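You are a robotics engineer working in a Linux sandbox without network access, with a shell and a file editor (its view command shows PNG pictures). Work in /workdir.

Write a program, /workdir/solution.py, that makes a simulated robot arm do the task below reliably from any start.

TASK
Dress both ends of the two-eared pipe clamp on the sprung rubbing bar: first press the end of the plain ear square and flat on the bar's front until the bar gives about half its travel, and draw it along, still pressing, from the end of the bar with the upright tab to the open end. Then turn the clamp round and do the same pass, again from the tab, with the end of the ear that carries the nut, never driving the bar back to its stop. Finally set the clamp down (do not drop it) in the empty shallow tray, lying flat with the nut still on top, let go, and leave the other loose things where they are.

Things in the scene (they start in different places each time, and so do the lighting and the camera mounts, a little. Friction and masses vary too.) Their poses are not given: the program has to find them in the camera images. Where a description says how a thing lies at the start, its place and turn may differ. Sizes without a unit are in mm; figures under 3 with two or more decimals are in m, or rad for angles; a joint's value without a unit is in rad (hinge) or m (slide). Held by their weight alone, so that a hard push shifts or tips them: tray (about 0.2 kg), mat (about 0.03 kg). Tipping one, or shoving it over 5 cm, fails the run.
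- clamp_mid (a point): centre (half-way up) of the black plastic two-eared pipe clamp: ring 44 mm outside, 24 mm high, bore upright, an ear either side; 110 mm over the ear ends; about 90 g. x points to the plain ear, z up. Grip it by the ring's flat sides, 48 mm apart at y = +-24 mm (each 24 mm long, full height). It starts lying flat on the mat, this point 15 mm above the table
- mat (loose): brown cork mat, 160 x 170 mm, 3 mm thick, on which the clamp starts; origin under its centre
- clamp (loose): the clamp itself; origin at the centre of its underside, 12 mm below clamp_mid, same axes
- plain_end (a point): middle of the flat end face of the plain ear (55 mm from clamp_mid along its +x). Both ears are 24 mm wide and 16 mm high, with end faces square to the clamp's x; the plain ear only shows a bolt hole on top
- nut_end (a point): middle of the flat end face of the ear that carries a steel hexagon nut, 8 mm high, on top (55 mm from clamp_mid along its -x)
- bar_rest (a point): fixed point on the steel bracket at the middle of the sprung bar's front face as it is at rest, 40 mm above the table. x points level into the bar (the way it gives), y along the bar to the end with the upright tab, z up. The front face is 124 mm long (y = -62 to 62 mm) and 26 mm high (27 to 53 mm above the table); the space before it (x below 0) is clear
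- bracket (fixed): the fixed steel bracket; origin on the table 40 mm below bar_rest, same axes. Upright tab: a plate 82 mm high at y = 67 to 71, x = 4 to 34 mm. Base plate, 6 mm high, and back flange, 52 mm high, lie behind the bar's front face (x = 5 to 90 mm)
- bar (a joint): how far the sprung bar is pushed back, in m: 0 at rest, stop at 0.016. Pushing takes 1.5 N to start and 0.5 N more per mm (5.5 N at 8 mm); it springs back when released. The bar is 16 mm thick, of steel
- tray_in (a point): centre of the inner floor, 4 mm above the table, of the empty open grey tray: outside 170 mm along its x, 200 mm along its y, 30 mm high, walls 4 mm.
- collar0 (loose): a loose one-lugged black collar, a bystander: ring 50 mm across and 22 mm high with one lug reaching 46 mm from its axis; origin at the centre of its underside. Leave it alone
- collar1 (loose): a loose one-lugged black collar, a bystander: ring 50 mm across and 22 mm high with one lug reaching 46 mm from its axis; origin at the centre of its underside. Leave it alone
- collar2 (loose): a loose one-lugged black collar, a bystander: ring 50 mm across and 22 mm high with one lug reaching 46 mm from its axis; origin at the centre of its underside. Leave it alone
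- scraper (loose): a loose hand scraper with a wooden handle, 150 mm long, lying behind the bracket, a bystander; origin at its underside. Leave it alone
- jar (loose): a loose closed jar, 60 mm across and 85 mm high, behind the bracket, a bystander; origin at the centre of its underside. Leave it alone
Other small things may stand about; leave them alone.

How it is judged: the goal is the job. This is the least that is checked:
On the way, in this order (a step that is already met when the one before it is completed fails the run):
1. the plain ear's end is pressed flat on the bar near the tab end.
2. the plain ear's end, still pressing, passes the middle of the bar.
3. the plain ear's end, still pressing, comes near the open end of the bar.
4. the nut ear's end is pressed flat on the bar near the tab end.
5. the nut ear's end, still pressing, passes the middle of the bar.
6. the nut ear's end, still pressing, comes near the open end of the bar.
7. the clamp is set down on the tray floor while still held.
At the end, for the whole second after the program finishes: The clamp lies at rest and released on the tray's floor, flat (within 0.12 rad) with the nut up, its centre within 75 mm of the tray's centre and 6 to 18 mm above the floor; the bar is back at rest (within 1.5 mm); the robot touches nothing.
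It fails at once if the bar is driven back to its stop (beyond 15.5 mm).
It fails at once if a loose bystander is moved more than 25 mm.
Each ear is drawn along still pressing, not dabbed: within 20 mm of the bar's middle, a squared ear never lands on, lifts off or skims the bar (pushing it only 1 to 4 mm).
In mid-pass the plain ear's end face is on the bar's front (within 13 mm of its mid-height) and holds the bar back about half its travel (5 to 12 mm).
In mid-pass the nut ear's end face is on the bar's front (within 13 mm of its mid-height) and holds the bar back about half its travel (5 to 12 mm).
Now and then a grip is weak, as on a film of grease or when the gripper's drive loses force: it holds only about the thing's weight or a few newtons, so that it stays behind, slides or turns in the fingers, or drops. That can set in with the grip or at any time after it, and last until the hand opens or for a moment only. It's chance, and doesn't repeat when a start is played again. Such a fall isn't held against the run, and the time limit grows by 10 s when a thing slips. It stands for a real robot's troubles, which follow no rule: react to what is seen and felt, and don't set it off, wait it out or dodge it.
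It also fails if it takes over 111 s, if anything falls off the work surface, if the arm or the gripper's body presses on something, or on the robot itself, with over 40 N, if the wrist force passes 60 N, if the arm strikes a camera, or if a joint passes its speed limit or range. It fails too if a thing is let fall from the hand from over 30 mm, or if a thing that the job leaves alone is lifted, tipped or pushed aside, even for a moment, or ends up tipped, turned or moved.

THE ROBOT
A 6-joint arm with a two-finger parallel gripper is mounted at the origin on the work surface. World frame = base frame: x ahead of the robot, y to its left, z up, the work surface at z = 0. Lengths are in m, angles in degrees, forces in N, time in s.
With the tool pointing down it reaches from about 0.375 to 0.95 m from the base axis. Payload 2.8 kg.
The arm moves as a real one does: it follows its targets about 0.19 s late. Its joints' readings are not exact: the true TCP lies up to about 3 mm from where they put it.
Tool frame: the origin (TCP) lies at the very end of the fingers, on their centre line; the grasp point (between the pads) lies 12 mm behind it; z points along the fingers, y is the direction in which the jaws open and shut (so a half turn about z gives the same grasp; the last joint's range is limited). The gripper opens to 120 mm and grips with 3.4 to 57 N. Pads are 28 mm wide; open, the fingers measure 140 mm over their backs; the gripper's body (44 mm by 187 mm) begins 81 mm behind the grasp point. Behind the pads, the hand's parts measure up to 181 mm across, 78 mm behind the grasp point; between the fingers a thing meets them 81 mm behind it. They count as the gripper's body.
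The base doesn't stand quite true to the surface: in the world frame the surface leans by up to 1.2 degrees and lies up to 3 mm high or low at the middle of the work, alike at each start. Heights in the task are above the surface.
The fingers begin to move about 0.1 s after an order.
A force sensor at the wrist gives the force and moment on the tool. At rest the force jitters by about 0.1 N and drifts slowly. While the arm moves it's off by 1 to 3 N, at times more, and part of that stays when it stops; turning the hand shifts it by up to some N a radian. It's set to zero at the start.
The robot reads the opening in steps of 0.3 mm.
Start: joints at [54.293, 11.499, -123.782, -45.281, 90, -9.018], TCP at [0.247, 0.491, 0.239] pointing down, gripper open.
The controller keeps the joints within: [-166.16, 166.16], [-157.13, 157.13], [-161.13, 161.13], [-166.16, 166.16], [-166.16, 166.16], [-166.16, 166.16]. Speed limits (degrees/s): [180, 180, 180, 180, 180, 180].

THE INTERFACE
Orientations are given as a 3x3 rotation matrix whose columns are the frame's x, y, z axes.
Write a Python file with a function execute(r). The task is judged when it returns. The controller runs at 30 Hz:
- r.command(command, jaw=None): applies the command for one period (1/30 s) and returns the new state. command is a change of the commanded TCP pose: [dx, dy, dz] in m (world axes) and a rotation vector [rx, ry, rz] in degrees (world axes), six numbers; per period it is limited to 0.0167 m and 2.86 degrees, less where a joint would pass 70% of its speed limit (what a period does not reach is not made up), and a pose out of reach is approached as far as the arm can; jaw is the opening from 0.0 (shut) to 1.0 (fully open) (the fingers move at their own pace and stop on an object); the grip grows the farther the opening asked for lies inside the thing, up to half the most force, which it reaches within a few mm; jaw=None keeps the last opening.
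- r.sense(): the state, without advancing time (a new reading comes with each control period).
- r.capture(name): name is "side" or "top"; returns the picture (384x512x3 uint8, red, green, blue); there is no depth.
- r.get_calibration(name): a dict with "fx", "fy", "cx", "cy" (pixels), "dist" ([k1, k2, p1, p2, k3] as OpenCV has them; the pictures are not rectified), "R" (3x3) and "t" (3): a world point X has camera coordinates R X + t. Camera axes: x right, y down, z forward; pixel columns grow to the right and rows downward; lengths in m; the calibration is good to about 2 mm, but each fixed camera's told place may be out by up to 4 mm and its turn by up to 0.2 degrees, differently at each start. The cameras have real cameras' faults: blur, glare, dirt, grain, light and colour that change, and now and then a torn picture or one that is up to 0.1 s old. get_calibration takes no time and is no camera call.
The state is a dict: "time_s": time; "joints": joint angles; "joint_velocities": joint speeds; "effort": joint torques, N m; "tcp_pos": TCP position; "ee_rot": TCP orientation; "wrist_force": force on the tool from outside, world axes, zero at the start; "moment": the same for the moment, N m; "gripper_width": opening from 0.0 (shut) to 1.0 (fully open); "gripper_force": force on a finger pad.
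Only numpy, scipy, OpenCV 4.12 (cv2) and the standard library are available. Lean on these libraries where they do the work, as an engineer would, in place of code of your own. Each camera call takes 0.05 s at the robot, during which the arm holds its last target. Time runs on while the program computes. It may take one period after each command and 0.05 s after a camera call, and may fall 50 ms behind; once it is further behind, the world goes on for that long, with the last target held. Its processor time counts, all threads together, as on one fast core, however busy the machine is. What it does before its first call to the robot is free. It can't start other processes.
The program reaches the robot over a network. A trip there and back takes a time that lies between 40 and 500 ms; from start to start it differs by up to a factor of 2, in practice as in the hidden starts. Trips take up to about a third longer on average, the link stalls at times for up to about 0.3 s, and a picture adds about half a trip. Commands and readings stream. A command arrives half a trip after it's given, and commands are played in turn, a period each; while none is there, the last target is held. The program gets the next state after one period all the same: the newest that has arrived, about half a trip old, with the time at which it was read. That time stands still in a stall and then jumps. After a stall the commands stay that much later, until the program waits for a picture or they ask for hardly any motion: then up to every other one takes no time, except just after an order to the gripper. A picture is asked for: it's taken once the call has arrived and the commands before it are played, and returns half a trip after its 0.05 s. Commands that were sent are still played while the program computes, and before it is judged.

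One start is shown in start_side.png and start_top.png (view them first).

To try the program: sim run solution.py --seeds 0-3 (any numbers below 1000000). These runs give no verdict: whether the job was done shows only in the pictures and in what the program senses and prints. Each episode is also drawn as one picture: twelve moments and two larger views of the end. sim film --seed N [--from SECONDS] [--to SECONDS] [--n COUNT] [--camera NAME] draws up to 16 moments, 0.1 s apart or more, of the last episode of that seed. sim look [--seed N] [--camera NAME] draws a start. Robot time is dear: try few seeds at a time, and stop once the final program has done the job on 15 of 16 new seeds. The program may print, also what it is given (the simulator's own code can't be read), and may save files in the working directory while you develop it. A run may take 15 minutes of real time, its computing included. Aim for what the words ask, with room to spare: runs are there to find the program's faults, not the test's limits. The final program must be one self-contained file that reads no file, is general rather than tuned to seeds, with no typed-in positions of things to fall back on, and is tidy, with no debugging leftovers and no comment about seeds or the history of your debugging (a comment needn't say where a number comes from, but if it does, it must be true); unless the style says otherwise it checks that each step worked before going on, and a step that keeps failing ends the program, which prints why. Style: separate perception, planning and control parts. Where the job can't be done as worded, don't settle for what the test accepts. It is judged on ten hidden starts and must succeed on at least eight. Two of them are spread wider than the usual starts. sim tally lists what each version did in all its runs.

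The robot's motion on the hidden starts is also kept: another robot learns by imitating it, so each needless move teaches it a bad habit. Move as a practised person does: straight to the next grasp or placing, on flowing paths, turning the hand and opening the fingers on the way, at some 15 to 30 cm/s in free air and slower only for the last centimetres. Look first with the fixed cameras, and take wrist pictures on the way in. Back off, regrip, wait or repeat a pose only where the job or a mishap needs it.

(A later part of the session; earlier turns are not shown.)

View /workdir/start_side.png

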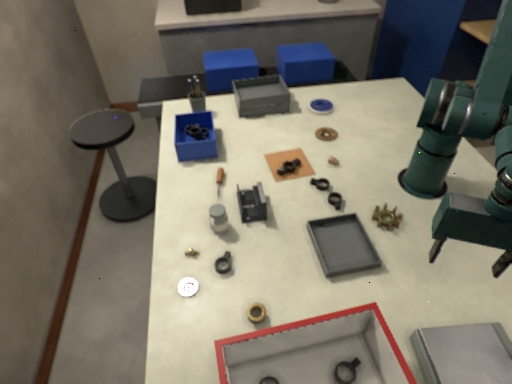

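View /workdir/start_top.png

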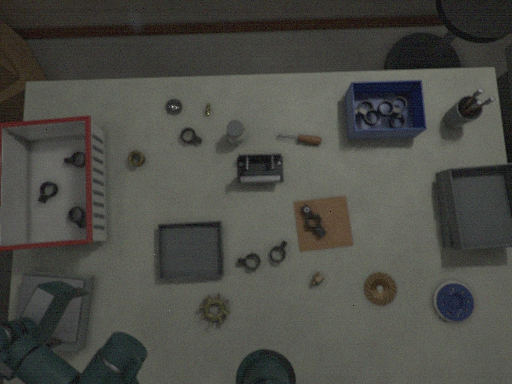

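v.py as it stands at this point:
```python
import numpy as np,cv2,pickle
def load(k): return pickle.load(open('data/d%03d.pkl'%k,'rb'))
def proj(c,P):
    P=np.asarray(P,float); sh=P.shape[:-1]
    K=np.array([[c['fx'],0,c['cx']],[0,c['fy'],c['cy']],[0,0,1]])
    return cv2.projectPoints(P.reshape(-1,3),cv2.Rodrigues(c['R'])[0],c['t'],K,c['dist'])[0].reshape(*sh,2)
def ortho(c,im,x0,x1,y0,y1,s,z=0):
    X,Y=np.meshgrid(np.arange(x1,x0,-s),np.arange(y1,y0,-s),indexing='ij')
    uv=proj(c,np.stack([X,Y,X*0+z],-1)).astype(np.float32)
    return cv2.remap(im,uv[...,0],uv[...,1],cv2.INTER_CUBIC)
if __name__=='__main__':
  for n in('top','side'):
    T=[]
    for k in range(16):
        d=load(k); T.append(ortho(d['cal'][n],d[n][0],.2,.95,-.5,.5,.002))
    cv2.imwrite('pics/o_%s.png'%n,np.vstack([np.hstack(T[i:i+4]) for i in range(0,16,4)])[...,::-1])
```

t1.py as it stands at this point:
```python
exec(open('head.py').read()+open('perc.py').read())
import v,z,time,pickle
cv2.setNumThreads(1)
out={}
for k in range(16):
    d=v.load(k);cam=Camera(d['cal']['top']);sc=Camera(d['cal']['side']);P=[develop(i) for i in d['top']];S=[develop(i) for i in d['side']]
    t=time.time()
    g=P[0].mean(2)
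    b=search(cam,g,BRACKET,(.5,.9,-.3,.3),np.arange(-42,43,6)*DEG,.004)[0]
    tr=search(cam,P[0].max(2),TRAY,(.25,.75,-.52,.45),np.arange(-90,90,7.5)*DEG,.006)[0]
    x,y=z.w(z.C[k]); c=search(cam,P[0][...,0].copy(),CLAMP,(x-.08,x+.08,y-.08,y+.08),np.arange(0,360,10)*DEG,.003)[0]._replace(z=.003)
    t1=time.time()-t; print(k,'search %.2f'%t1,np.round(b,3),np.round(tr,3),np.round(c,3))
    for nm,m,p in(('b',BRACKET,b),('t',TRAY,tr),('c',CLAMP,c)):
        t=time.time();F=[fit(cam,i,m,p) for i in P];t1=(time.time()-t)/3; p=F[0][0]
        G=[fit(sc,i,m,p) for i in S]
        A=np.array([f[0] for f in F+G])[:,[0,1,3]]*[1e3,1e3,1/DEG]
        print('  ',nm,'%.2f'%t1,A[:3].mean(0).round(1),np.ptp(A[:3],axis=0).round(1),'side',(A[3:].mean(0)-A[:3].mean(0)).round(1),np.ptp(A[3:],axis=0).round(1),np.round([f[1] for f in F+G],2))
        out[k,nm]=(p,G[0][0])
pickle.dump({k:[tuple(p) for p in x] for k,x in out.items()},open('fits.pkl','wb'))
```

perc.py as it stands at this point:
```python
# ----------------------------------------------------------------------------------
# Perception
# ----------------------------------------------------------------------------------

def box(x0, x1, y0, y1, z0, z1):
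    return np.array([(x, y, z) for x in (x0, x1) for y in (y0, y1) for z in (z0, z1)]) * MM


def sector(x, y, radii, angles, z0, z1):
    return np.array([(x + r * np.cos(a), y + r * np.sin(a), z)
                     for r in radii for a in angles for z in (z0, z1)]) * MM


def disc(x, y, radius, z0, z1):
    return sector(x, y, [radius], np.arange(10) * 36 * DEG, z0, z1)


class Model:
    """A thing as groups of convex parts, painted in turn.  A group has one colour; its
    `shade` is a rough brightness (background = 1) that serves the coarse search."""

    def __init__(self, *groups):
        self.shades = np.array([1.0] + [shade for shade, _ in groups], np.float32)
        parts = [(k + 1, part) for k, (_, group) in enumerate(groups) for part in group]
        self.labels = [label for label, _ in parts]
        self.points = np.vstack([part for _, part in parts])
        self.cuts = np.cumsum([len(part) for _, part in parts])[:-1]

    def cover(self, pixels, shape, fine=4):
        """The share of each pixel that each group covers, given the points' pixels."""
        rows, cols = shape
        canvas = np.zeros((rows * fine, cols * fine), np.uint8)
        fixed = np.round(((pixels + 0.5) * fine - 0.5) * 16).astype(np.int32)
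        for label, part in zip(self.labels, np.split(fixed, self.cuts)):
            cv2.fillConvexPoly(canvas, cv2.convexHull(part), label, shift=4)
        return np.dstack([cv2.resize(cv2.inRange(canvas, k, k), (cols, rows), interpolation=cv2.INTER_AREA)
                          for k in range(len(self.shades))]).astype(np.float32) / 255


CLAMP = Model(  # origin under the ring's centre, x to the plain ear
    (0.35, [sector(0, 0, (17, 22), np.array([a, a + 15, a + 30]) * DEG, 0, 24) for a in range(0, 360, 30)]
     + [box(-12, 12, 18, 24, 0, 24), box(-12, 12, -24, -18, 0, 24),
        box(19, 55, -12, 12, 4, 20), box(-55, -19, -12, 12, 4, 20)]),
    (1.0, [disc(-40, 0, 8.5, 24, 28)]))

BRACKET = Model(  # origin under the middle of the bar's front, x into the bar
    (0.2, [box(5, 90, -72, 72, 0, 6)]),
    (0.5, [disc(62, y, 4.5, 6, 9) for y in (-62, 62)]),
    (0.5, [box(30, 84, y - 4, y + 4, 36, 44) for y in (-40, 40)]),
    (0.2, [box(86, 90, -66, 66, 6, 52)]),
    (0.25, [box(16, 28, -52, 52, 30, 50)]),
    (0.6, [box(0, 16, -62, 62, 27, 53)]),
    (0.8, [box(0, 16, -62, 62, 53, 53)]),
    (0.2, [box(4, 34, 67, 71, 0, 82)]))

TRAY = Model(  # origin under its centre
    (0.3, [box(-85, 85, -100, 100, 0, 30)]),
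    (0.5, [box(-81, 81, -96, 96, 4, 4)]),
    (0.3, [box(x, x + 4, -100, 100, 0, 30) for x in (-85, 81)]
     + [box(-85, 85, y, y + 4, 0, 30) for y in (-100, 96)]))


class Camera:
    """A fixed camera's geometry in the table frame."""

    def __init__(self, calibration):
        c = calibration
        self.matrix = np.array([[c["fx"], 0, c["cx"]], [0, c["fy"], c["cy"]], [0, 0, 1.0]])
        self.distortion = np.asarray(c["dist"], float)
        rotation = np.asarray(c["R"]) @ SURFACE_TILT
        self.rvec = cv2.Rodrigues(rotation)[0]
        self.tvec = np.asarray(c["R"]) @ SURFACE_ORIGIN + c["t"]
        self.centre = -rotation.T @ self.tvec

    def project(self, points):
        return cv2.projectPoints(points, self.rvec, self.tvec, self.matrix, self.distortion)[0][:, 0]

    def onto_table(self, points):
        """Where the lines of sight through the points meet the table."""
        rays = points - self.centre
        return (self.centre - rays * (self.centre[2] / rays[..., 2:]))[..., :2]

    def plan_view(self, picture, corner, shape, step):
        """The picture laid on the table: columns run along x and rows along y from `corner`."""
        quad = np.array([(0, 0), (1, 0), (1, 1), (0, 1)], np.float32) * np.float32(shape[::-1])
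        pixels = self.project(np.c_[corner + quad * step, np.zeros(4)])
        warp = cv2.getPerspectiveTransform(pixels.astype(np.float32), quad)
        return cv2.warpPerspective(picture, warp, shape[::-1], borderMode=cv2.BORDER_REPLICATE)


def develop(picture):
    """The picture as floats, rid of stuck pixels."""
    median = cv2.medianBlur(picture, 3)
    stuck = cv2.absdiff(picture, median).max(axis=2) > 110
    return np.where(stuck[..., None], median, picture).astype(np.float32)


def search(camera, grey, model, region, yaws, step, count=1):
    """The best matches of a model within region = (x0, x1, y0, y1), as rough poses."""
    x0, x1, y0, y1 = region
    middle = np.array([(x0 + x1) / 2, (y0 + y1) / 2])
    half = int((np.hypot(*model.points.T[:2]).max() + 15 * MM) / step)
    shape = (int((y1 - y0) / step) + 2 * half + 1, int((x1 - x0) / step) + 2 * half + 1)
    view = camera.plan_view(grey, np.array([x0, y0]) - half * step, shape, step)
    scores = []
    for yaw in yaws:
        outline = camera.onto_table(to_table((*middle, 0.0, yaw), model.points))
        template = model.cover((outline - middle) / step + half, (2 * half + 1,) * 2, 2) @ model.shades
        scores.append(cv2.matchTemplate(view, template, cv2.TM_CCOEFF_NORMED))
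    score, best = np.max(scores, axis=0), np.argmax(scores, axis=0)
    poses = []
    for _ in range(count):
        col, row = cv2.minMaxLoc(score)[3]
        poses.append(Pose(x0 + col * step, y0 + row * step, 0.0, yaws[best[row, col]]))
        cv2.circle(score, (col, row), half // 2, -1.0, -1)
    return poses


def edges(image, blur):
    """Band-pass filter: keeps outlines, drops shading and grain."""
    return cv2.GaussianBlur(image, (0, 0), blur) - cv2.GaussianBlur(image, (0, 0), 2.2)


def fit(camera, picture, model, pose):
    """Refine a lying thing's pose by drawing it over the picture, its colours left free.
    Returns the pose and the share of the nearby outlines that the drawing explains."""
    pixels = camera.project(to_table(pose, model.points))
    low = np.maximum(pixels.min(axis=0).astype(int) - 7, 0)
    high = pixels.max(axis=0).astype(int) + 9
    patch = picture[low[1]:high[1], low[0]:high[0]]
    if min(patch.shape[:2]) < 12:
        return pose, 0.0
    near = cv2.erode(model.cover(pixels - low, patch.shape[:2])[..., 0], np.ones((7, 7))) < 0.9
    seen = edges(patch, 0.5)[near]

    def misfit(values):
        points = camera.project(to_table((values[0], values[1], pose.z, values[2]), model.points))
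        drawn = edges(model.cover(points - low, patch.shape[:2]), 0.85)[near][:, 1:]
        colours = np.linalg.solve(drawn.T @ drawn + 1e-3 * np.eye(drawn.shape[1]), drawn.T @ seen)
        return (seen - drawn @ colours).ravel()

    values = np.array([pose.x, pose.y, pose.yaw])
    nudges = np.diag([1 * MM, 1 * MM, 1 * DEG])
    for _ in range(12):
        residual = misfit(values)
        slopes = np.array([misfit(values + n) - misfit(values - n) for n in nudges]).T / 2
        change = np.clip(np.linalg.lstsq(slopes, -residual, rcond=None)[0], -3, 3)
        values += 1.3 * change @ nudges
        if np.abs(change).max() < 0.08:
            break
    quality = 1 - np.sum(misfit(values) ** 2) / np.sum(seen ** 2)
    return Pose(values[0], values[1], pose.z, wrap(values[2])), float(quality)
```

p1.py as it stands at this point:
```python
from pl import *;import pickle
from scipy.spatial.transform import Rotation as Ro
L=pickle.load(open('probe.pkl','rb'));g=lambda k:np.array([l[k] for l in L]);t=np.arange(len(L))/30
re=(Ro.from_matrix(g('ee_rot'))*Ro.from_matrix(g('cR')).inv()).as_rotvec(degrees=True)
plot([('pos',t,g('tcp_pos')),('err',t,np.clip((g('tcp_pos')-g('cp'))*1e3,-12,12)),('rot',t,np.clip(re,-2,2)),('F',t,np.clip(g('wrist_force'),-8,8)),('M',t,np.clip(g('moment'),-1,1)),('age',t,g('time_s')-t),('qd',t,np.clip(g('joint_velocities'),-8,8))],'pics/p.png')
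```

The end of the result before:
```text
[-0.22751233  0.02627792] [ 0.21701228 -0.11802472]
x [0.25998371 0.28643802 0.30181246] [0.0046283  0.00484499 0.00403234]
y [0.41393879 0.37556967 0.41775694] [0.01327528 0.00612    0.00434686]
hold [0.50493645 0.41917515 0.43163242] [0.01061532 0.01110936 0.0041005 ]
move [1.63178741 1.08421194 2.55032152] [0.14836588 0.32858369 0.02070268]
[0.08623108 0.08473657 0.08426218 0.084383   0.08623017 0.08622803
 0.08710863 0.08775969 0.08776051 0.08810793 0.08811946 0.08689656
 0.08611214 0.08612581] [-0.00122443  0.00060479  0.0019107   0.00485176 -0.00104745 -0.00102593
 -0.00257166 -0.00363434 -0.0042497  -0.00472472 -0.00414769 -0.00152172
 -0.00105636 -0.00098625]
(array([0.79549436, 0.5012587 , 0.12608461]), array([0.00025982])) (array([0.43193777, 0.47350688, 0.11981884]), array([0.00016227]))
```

```bash
cd /workdir; python3 - <<'E'
s=open('perc.py').read()
a=s.index('BRACKET = Model');b=s.index('class Camera')
s=s[:a]+'''BRACKET = Model(  # origin under the middle of the bar's front, x into the bar
    (0.2, [box(5.5, 89, -74, 74, 0, 6)]),
    (0.5, [disc(65.5, y, 5.3, 6, 9) for y in (-62, 62)]),
    (0.5, [box(29, 79, y - 3, y + 3, 37, 43) for y in (-40, 40)]),
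    (0.2, [box(83, 85.5, -67.5, 67.5, 6, 52)]),
    (0.25, [box(16, 33.5, -50, 50, 23.5, 47)]),
    (0.6, [box(0, 16, -62, 62, 27, 53)]),
    (0.8, [box(0, 16, -62, 62, 53, 53)]),
    (0.2, [box(4, 34, 67, 71, 0, 82)]))

TRAY_WALLS = [(-85, -81, -100, 100), (81, 85, -100, 100), (-85, 85, -100, -96), (-85, 85, 96, 100)]
TRAY = Model(  # origin under its centre
    (0.5, [box(-85, 85, -100, 100, 0, 4)]),
    *[(0.35, [box(*wall, 0, 30)]) for wall in TRAY_WALLS],
    (0.5, [box(*wall, 30, 30) for wall in TRAY_WALLS]))

MAT_HEIGHT = 3 * MM
TRAY_FLOOR = 4 * MM
WORK_AREA = (0.22, 0.88, -0.54, 0.46)  # x0, x1, y0, y1


'''+s[b:]
s+='''def locate(camera, picture, grey, model, region, yaws, step, z=0.0):
    """Search, refine the likeliest matches, and return the best (pose, quality)."""
    best = (None, 0.0)
    for rough in search(camera, grey, model, region, yaws * DEG, step, count=3):
        best = max(best, fit(camera, picture, model, rough._replace(z=z)), key=lambda found: found[1])
        if best[1] > model.convincing:
            break
    return best


def find_mat(camera, picture):
    """The middle of the reddest patch of the mat's size."""
    x0, x1, y0, y1 = WORK_AREA
    step = 5 * MM
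    view = camera.plan_view(cv2.blur(picture, (3, 3)), np.array([x0, y0]),
                            (int((y1 - y0) / step), int((x1 - x0) / step)), step)
    redness = (view[..., 0] - view[..., 2]) / (view.sum(axis=2) + 1)
    col, row = cv2.minMaxLoc(cv2.blur(redness, (30, 30)) - cv2.blur(redness, (70, 70)))[3]
    return x0 + col * step, y0 + row * step


def find_clamp(camera, picture, near, reach, z):
    region = (near[0] - reach, near[0] + reach, near[1] - reach, near[1] + reach)
    pose, quality = locate(camera, picture, picture[..., 0], CLAMP, region, np.arange(0, 360, 10), 3 * MM, z)
    return pose, quality


def free_room(camera, picture):
    """A function giving a table point's distance from the nearest outline of anything."""
    x0, x1, y0, y1 = WORK_AREA
    step = 3 * MM
    view = camera.plan_view(np.log(cv2.GaussianBlur(picture, (0, 0), 1.0) + 10), np.array([x0, y0]),
                            (int((y1 - y0) / step), int((x1 - x0) / step)), step)
    contrast = np.abs(view - cv2.GaussianBlur(view, (0, 0), 4)).max(axis=2)
    bare = cv2.dilate((contrast < 0.09).astype(np.uint8), np.ones((2, 2)))
    bare[[0, -1]] = bare[:, [0, -1]] = 0
    distance = cv2.distanceTransform(bare, cv2.DIST_L2, 5) * step

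    def room(points):
        cells = np.clip(np.round((points[:, :2] - (x0, y0)) / step).astype(int), 0, np.array(bare.shape[::-1]) - 1)
        return distance[cells[:, 1], cells[:, 0]]
    return room


'''
s=s.replace("def __init__(self, *groups):\n","def __init__(self, convincing, *groups):\n        self.convincing = convincing  # a fit this good ends the search\n")
s=s.replace("plain ear\n","plain ear\n    0.4,\n").replace("x into the bar\n","x into the bar\n    0.55,\n").replace("under its centre\n","under its centre\n    0.4,\n")
open('perc.py','w').write(s)
E
cat > t1.py <<'E'
exec(open('head.py').read()+open('perc.py').read())
import v,z,time,pickle
cv2.setNumThreads(1);T=[]
for k in range(16):
    d=v.load(k);cam=Camera(d['cal']['top']);sc=Camera(d['cal']['side']);P=develop(d['top'][0]);S=develop(d['side'][0])
    t=time.time()
    b=locate(cam,P,P.mean(2),BRACKET,(.45,.88,-.35,.35),np.arange(-42,43,6),.004)
    tr=locate(cam,P,P.max(2),TRAY,(.25,.75,-.52,.42),np.arange(-90,90,7.5),.006)
    c=find_clamp(cam,P,find_mat(cam,P),.07,.003)
    room=free_room(cam,P)
    s='%2d %.2f '%(k,time.time()-t)
    for m,(p,q) in((BRACKET,b),(TRAY,tr),(CLAMP,c)):
        g,q2=fit(sc,S,m,p);f=lambda p:np.array(p)[[0,1,3]]*[1e3,1e3,1/DEG]
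        s+='| %4.0f %4.0f %6.1f q%.2f d %4.1f %4.1f %4.1f q%.2f'%(*f(p),q,*(f(g)-f(p)),q2)
    print(s)
    o=v.ortho(d['cal']['top'],d['top'][0],.2,.95,-.5,.5,.002)
    X,Y=np.meshgrid(np.arange(.95,.2,-.002),np.arange(.5,-.5,-.002),indexing='ij');R=room(np.c_[X.ravel(),Y.ravel()]).reshape(X.shape)
    o[R<.002]=(255,0,0);o[R>.075,1]=255;T.append(o)
cv2.imwrite('pics/p.png',np.vstack([np.hstack(T[i:i+4]) for i in range(0,16,4)])[...,::-1])
E
python3 t1.py
```

View /workdir/pics/p.png

```text
 0 0.52 |  633  -67  -10.8 q0.80 d -4.3  1.5 -0.9 q0.86|  520  278  -17.0 q0.53 d -6.2 -0.5 -0.2 q0.59|  458 -341  -28.7 q0.62 d -1.7  4.1  1.0 q0.64
 1 0.41 |  678   79   10.6 q0.81 d  4.6 -5.8 -1.0 q0.81|  350  304    1.6 q0.66 d  3.4 -5.5 -0.3 q0.73|  449 -403  113.3 q0.69 d  3.0 -7.2  0.3 q0.52
 2 0.45 |  629   68   -9.1 q0.78 d  2.1  4.0 -0.4 q0.88|  523  286  -11.7 q0.63 d  2.0  5.5 -0.2 q0.89|  550 -247 -140.6 q0.44 d  4.5 10.8  1.5 q0.58
 3 0.57 |  583  103   -9.9 q0.82 d  4.9  3.0 -0.2 q0.73|  526  364   -0.6 q0.53 d  4.4 -10.2  0.3 q0.55|  511 -170  107.5 q0.34 d  5.3  6.9  3.0 q0.17
 4 0.74 |  649   25    2.1 q0.79 d -0.7  0.1 -0.6 q0.81|  374 -288  -84.3 q0.25 d -2.5  1.1  0.1 q0.26|  395 -271   26.7 q0.54 d -2.2  1.0  0.8 q0.66
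 5 0.42 |  588  -53   -4.8 q0.85 d  3.4 -0.3 -1.0 q0.74|  371 -304   -9.3 q0.61 d  3.7  0.9  0.2 q0.87|  316  312  -53.8 q0.66 d  2.1 -1.4  1.2 q0.69
 6 0.36 |  605   -7   -2.7 q0.77 d  2.2  2.5 -1.3 q0.80|  435 -224   11.9 q0.53 d -0.5  3.8 -0.3 q0.76|  470  302   85.7 q0.48 d  3.4  5.4 -0.6 q0.41
 7 0.47 |  573   38    6.3 q0.85 d -2.3 -2.9 -0.6 q0.75|  543 -402   -8.5 q0.46 d -3.8  2.9 -0.5 q0.62|  415  251  131.5 q0.42 d  4.3  0.6 -12.2 q0.60
 8 0.36 |  704   72   -6.0 q0.76 d  3.8  0.9 -0.3 q0.80|  505  245   -7.6 q0.71 d  4.8  0.5  0.1 q0.75|  426 -438   -1.2 q0.59 d  3.1  1.1  0.3 q0.56
 9 0.60 |  712  -93    6.5 q0.79 d -0.8  8.1 -1.2 q0.65|  384 -338  -14.8 q0.26 d  0.8 22.4 -0.3 q0.85|  431  337  -50.4 q0.44 d -1.0  3.6  2.5 q0.67
10 0.40 |  582  -58   -8.1 q0.83 d  0.4  5.8 -0.7 q0.83|  565  337   -5.2 q0.50 d -9.2  6.0 -0.8 q0.46|  384 -339 -127.5 q0.73 d  2.9  8.9  0.9 q0.70
11 0.51 |  630  -71  -10.9 q0.85 d  8.3 -2.8 -0.7 q0.69|  605 -305    0.1 q0.59 d  0.6 -1.4  0.3 q0.76|  439  301   94.0 q0.38 d  2.4 -2.9  5.4 q0.39
12 0.40 |  707  -42   -7.3 q0.78 d  3.7  1.8 -0.4 q0.50|  377  355    1.6 q0.54 d  1.0 -11.3  0.1 q0.72|  545 -188 -131.8 q0.41 d  4.2 -2.3  2.4 q0.52
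13 0.43 |  678   26   -5.1 q0.82 d -4.2 -2.3 -0.6 q0.89|  460  216   10.7 q0.51 d -5.2 -2.5  0.2 q0.92|  512 -168 -179.9 q0.43 d -4.6  0.1 359.4 q0.62
14 0.69 |  693  -91    8.5 q0.84 d  4.3 -3.9 -0.9 q0.72|  533 -187  -14.9 q0.61 d  3.5 -1.8  0.3 q0.79|  582  341  113.8 q0.28 d  6.2 -4.3  1.5 q0.41
15 0.50 |  568  -38  -10.2 q0.85 d -1.5  1.5 -0.5 q0.75|  430 -269   12.1 q0.51 d  1.1  1.4 -0.4 q0.81|  407  197  -32.6 q0.51 d -0.6  2.6 -0.5 q0.45
```

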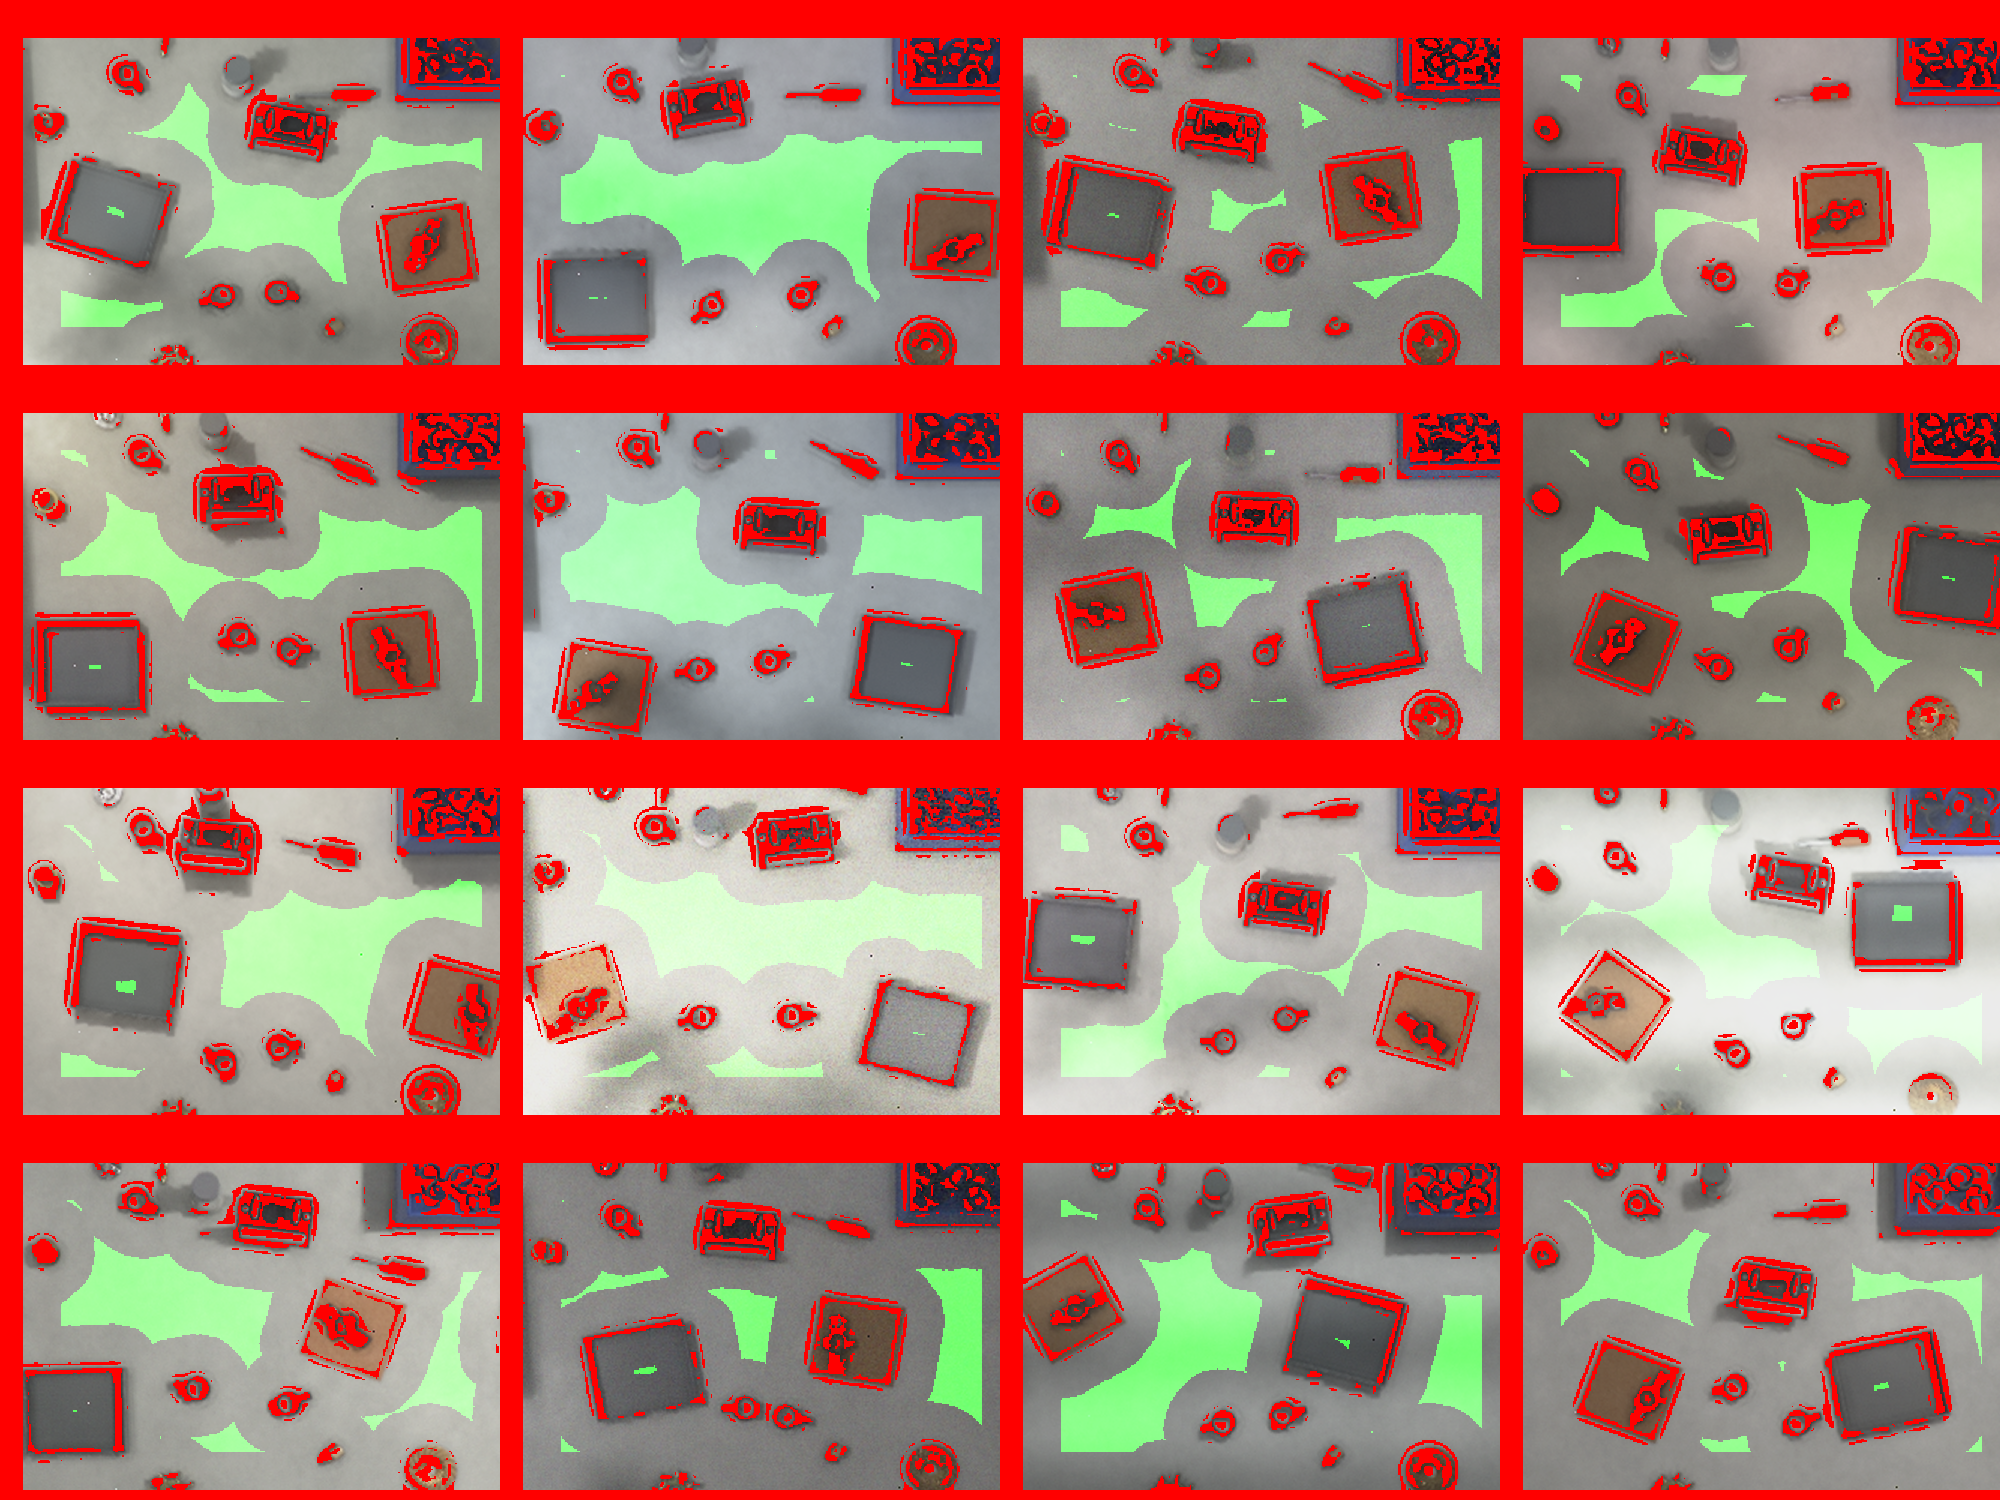

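```bash
cd /workdir; python3 - <<'E'
s=open('perc.py').read()
# masked search, two-scale fit
s=s.replace('''def search(camera, grey, model, region, yaws, step, count=1):
    """The best matches of a model within region = (x0, x1, y0, y1), as rough poses."""''','''def search(camera, grey, model, region, yaws, step, taken):
    """The three best matches of a model within region = (x0, x1, y0, y1), as rough poses,
    leaving out the places that are `taken` by other things."""''')
s=s.replace('''    poses = []
    for _ in range(count):''','''    for x, y in taken:
        cv2.circle(score, (int((x - x0) / step), int((y - y0) / step)), int(0.1 / step), -1.0, -1)
    poses = []
    for _ in range(3):''')
a=s.index('def edges');b=s.index('def find_mat')
s=s[:a]+'''def edges(image, blur, scale):
    """Band-pass filter: keeps outlines, drops shading and grain."""
    return cv2.GaussianBlur(image, (0, 0), blur * scale) - cv2.GaussianBlur(image, (0, 0), 2.2 * scale)


class Patch:
    """The part of a picture round a thing, for comparing with drawings of its model."""

    def __init__(self, camera, picture, model, points, scale=1.0):
        self.camera, self.model, self.scale = camera, model, scale
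        pixels = camera.project(points)
        size = np.array(picture.shape[1::-1])
        self.low = np.clip(pixels.min(axis=0).astype(int) - 7, 0, size - 12)
        high = np.clip(pixels.max(axis=0).astype(int) + 9, self.low + 12, size)
        crop = picture[self.low[1]:high[1], self.low[0]:high[0]]
        self.shape = crop.shape[:2]
        self.near = cv2.erode(model.cover(pixels - self.low, self.shape)[..., 0], np.ones((7, 7))) < 0.9
        self.seen = edges(crop, 0.5, scale)[self.near]

    def misfit(self, points):
        """What is left of the outlines once the drawing, in its best colours, is taken away."""
        cover = self.model.cover(self.camera.project(points) - self.low, self.shape)
        drawn = edges(cover, 0.85, self.scale)[self.near][:, 1:]
        colours = np.linalg.solve(drawn.T @ drawn + 1e-3 * np.eye(drawn.shape[1]), drawn.T @ self.seen)
        return (self.seen - drawn @ colours).ravel()

    def refine(self, place, values, nudges, rounds):
        """Gauss-Newton on the arguments of `place`, which gives the model's points.
        Returns them and the share of the outlines that the drawing then explains."""
        values, nudges = np.array(values, float), np.diag(nudges) * self.scale
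        for _ in range(rounds):
            residual = self.misfit(place(*values))
            slopes = [self.misfit(place(*(values + n))) - self.misfit(place(*(values - n))) for n in nudges]
            change = np.clip(np.linalg.lstsq(np.array(slopes).T / 2, -residual, rcond=None)[0], -3, 3)
            values += 1.3 * change @ nudges
            if np.abs(change).max() < 0.1:
                break
        return values, 1 - np.sum(self.misfit(place(*values)) ** 2) / (np.sum(self.seen ** 2) + 1e-9)


def fit(camera, picture, model, pose):
    """Refine the pose of a thing that lies flat, coarsely and then finely: (pose, quality)."""
    def place(x, y, yaw):
        return to_table((x, y, pose.z, yaw), model.points)

    values = (pose.x, pose.y, pose.yaw)
    for scale, rounds in ((1.8, 4), (1.0, 8)):
        patch = Patch(camera, picture, model, place(*values), scale)
        values, quality = patch.refine(place, values, [1 * MM, 1 * MM, 1 * DEG], rounds)
    return Pose(values[0], values[1], pose.z, wrap(values[2])), quality


def locate(camera, picture, grey, model, region, yaws, step, z=0.0, taken=()):
    """Search, refine the likeliest matches, and return the best (pose, quality)."""
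    found = []
    for rough in search(camera, grey, model, region, yaws * DEG, step, taken):
        found.append(fit(camera, picture, model, rough._replace(z=z)))
        if found[-1][1] > model.convincing:
            break
    return max(found, key=lambda match: match[1])


'''+s[b:]
open('perc.py','w').write(s)
s=open('t1.py').read()
s=s.replace("(.25,.75,-.52,.42),np.arange(-90,90,7.5),.006)","(.25,.75,-.52,.42),np.arange(-90,90,6),.006,taken=[find_mat(cam,P),b[0][:2]])")
open('t1.py','w').write(s)
E
python3 t1.py
```

```text
 0 0.57 |  633  -67  -10.9 q0.80 d -4.3  1.3 -0.8 q0.87|  520  278  -16.9 q0.51 d -6.5 -0.3 -0.4 q0.60|  457 -341  -29.4 q0.63 d -1.3  4.1  0.8 q0.65
 1 0.56 |  678   79   10.7 q0.81 d  4.6 -5.7 -0.9 q0.80|  350  304    1.6 q0.64 d  3.3 -5.7 -0.2 q0.73|  450 -403  113.3 q0.66 d  3.4 -6.0  0.5 q0.54
 2 0.51 |  628   68   -9.0 q0.78 d  2.3  4.0 -0.5 q0.88|  523  286  -11.8 q0.63 d  1.9  5.4 -0.1 q0.89|  550 -247 -140.5 q0.44 d  4.6 10.6  1.5 q0.62
 3 0.73 |  583  103  -10.0 q0.82 d  4.8  3.1 -0.4 q0.72|  526  351   -0.7 q0.76 d  4.1  3.3  0.3 q0.57|  513 -170  102.9 q0.33 d  2.4  6.1  8.1 q0.20
 4 0.87 |  649   25    2.2 q0.80 d -0.7  0.2 -0.7 q0.80|  375  317    0.5 q0.35 d  2.9  5.9 -0.2 q0.51|  395 -271   26.1 q0.55 d -2.5  1.1  1.9 q0.66
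 5 0.49 |  588  -53   -4.9 q0.86 d  3.3 -0.3 -1.1 q0.73|  370 -316   -9.3 q0.55 d  5.3 13.3  0.2 q0.87|  316  312  -53.6 q0.64 d  2.2 -1.5  0.9 q0.70
 6 0.48 |  605   -7   -2.7 q0.77 d  2.2  2.4 -1.2 q0.80|  435 -224   11.9 q0.52 d -0.5  4.1 -0.2 q0.76|  470  302   85.5 q0.46 d  3.3  5.2 -0.5 q0.36
 7 0.46 |  573   38    6.3 q0.85 d -2.1 -3.0 -0.5 q0.75|  543 -401   -8.5 q0.45 d -3.9  2.4 -0.5 q0.63|  415  251  131.7 q0.43 d  4.3  0.9 -12.6 q0.60
 8 0.46 |  704   72   -6.0 q0.77 d  3.8  0.8 -0.3 q0.80|  505  245   -7.6 q0.71 d  4.7  0.6  0.1 q0.75|  426 -438   -1.6 q0.60 d  3.0  1.0 -0.0 q0.56
 9 0.93 |  712  -93    6.5 q0.79 d -0.9  8.3 -1.3 q0.65|  384 -338  -15.0 q0.26 d  0.8 22.5 -0.1 q0.86|  431  337  -50.3 q0.44 d -1.0  3.5  2.4 q0.67
10 0.49 |  582  -58   -8.0 q0.83 d  0.4  5.8 -0.7 q0.83|  565  337   -5.2 q0.48 d -9.5  6.0 -0.8 q0.41|  384 -339 -127.6 q0.74 d  2.8  8.6  1.2 q0.67
11 0.60 |  630  -71  -10.9 q0.85 d  8.3 -2.8 -0.7 q0.70|  605 -304    0.2 q0.59 d  0.7 -1.9  0.2 q0.77|  439  301   93.9 q0.40 d  0.7 -3.1  7.8 q0.40
12 0.47 |  707  -42   -7.3 q0.78 d  3.6  2.8 -0.5 q0.49|  377  355    1.6 q0.57 d  0.9 -11.3  0.1 q0.75|  545 -188 -131.7 q0.41 d  4.1 -2.2  1.9 q0.52
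13 0.52 |  678   26   -5.2 q0.82 d -4.2 -2.3 -0.5 q0.89|  460  216   10.7 q0.51 d -5.2 -2.5  0.2 q0.92|  512 -168 -179.5 q0.43 d -4.9  0.2 359.0 q0.60
14 0.79 |  693  -91    8.5 q0.84 d  4.3 -3.8 -0.9 q0.72|  533 -187  -14.9 q0.63 d  3.5 -1.9  0.3 q0.80|  582  341  113.8 q0.27 d  6.2 -4.3  1.4 q0.41
15 0.55 |  568  -38  -10.2 q0.86 d -1.5  1.5 -0.5 q0.73|  430 -269   12.0 q0.52 d  0.9  1.2 -0.3 q0.80|  407  197  -32.1 q0.49 d -0.7  2.5 -1.3 q0.44
```

```bash
cd /workdir; python3 - <<'E'
s=open('perc.py').read()
a=s.index('def edges');b=s.index('def locate')
s=s[:a]+'''def edges(image, blur):
    """Band-pass filter: keeps outlines, drops shading and grain."""
    return cv2.GaussianBlur(image, (0, 0), blur) - cv2.GaussianBlur(image, (0, 0), 2.2)


class Patch:
    """The part of a picture round a thing, for comparing with drawings of its model."""

    def __init__(self, camera, picture, model, points):
        self.camera, self.model = camera, model
        pixels = camera.project(points)
        size = np.array(picture.shape[1::-1])
        self.low = np.clip(pixels.min(axis=0).astype(int) - 7, 0, size - 12)
        high = np.clip(pixels.max(axis=0).astype(int) + 9, self.low + 12, size)
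        crop = picture[self.low[1]:high[1], self.low[0]:high[0]]
        self.shape = crop.shape[:2]
        self.near = cv2.erode(model.cover(pixels - self.low, self.shape)[..., 0], np.ones((7, 7))) < 0.9
        self.seen = edges(crop, 0.5)[self.near]

    def misfit(self, points):
        """What is left of the outlines once the drawing, in its best colours, is taken away."""
        cover = self.model.cover(self.camera.project(points) - self.low, self.shape)
        drawn = edges(cover, 0.85)[self.near][:, 1:]
        colours = np.linalg.solve(drawn.T @ drawn + 1e-3 * np.eye(drawn.shape[1]), drawn.T @ self.seen)
        return self.seen - drawn @ colours

    def refine(self, place, values, nudges):
        """Gauss-Newton on the arguments of `place`, which gives the model's points.
        Returns them and the share of the outlines that the drawing then explains."""
        values, nudges = np.array(values, float), np.diag(nudges)
        for _ in range(10):
            residual = self.misfit(place(*values))
            # The colour in which most is unexplained, that of the shadows, counts least.
            spread = residual.T @ residual
            weights = np.linalg.cholesky(np.linalg.inv(spread + (WH * np.trace(spread) + 1e-6) * np.eye(3)))
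            slopes = [((self.misfit(place(*(values + n))) - self.misfit(place(*(values - n)))) @ weights).ravel() / 2
                      for n in nudges]
            change = np.linalg.lstsq(np.transpose(slopes), -(residual @ weights).ravel(), rcond=None)[0]
            values += 1.3 * np.clip(change, -3, 3) @ nudges
            if np.abs(change).max() < 0.1:
                break
        return values, 1 - np.sum(self.misfit(place(*values)) ** 2) / (np.sum(self.seen ** 2) + 1e-9)


def fit(camera, picture, model, pose):
    """Refine the pose of a thing that lies flat: (pose, quality)."""
    def place(x, y, yaw):
        return to_table((x, y, pose.z, yaw), model.points)

    values = (pose.x, pose.y, pose.yaw)
    patch = Patch(camera, picture, model, place(*values))
    (x, y, yaw), quality = patch.refine(place, values, [1 * MM, 1 * MM, 1 * DEG])
    return Pose(x, y, pose.z, wrap(yaw)), quality


'''+s[b:]
open('perc.py','w').write(s)
E
cat > t4.py <<'E'
exec(open('head.py').read()+open('perc.py').read())
import v,z
cv2.setNumThreads(1);T=[]
for k in range(16):
    d=v.load(k);cam=Camera(d['cal']['top']);sc=Camera(d['cal']['side']);s='%2d'%k;PP=[]
    for WH in(100,.03,.005):
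        F=[find_clamp(cam,develop(P),find_mat(cam,develop(P)),.07,.003) for P in d['top']];A=np.array([f[0] for f in F])[:,[0,1,3]]*[1e3,1e3,1/DEG]
        g=fit(sc,develop(d['side'][0]),CLAMP,F[0][0])[0]
        s+='| %5.1f %6.1f %6.1f (%.1f) s%5.1f'%(*A.mean(0),np.ptp(A[:,2]),wrap(g.yaw-F[0][0].yaw)/DEG);PP.append(F[0][0])
    print(s);pic=np.mean(d['top'],0);low=cam.project(np.array([PP[0][:3]]))[0].astype(int)-22
    im=cv2.resize(pic[low[1]:low[1]+44,low[0]:low[0]+44],None,fx=10,fy=10,interpolation=cv2.INTER_CUBIC);im=(255*np.clip(im/np.percentile(im,99),0,1)**.8).astype(np.uint8)
    for p,c in((PP[0],(255,0,0)),(PP[2],(0,255,0))):
        px=cam.project(to_table(p,CLAMP.points))
        for part in np.split(((px-low+.5)*10-.5).astype(np.int32),CLAMP.cuts)[12:]: cv2.polylines(im,[cv2.convexHull(part)],True,c,1)
    T.append(im)
cv2.imwrite('pics/p.png',np.vstack([np.hstack(T[i:i+4]) for i in range(0,16,4)])[...,::-1])
E
python3 t4.py
```

View /workdir/pics/p.png

```text
 0| 457.4 -341.0  -28.9 (1.0) s  2.7| 457.7 -341.5  -28.8 (0.1) s  1.2| 457.9 -341.6  -28.5 (0.1) s  0.2
 1| 449.5 -402.6  113.3 (0.1) s  0.5| 449.7 -403.1  113.4 (0.1) s -1.7| 449.7 -403.2  113.5 (0.2) s -1.0
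 2| 550.2 -246.7 -139.9 (0.6) s  1.1| 550.4 -246.7 -139.6 (0.4) s -0.3| 550.5 -246.7 -139.6 (0.1) s -0.1
 3| 510.6 -170.4  107.4 (0.4) s  2.9| 508.4 -171.8  110.8 (0.1) s  0.9| 508.3 -172.0  111.1 (0.3) s  1.1
 4| 395.2 -271.3   25.4 (2.0) s  3.8| 394.8 -271.7   26.2 (0.1) s  2.3| 394.7 -271.8   26.4 (0.1) s  1.9
 5| 316.0  312.0  -53.9 (0.1) s  1.3| 316.3  312.6  -53.2 (0.1) s  0.8| 316.3  312.5  -53.3 (0.2) s  1.0
 6| 470.0  302.3   86.2 (1.0) s -0.6| 470.0  302.2   86.3 (0.2) s -0.5| 470.0  302.2   86.3 (0.2) s -0.2
 7| 415.0  251.2  131.6 (0.8) s-12.4| 414.3  250.0  134.1 (0.5) s -0.4| 414.2  249.9  134.5 (0.5) s -0.3
 8| 425.5 -437.9   -1.4 (0.6) s  0.2| 425.3 -438.5   -1.7 (0.2) s  1.6| 425.1 -438.7   -1.6 (0.1) s  1.8
 9| 431.0  337.0  -49.8 (0.6) s  1.7| 431.4  337.8  -48.9 (0.6) s  1.1| 431.4  337.8  -48.9 (0.6) s  0.8
10| 383.9 -339.3 -127.6 (0.2) s  0.8| 383.9 -339.6 -127.6 (0.1) s  0.9| 383.9 -339.7 -127.5 (0.1) s  0.9
11| 439.2  301.1   93.9 (0.5) s  6.0| 437.9  301.1   96.5 (0.2) s -0.4| 437.8  301.1   96.7 (0.1) s -0.6
12| 544.4 -188.2 -131.8 (0.1) s  1.4| 546.0 -189.0 -130.3 (0.4) s  1.3| 546.2 -189.0 -130.1 (0.3) s  1.2
13| 512.1 -168.1 -179.1 (0.3) s -1.4| 512.2 -167.9   59.9 (358.9) s -1.1| 512.2 -167.9   59.9 (359.0) s -0.4
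14| 581.8  340.5   53.9 (179.5) s  1.7| 583.1  340.5   54.6 (180.3) s  0.3| 583.2  340.6   54.7 (180.3) s  0.5
15| 407.2  196.8  -32.0 (0.1) s -1.0| 406.8  197.3  -32.4 (0.2) s -0.5| 406.6  197.3  -32.6 (0.2) s -0.1
```

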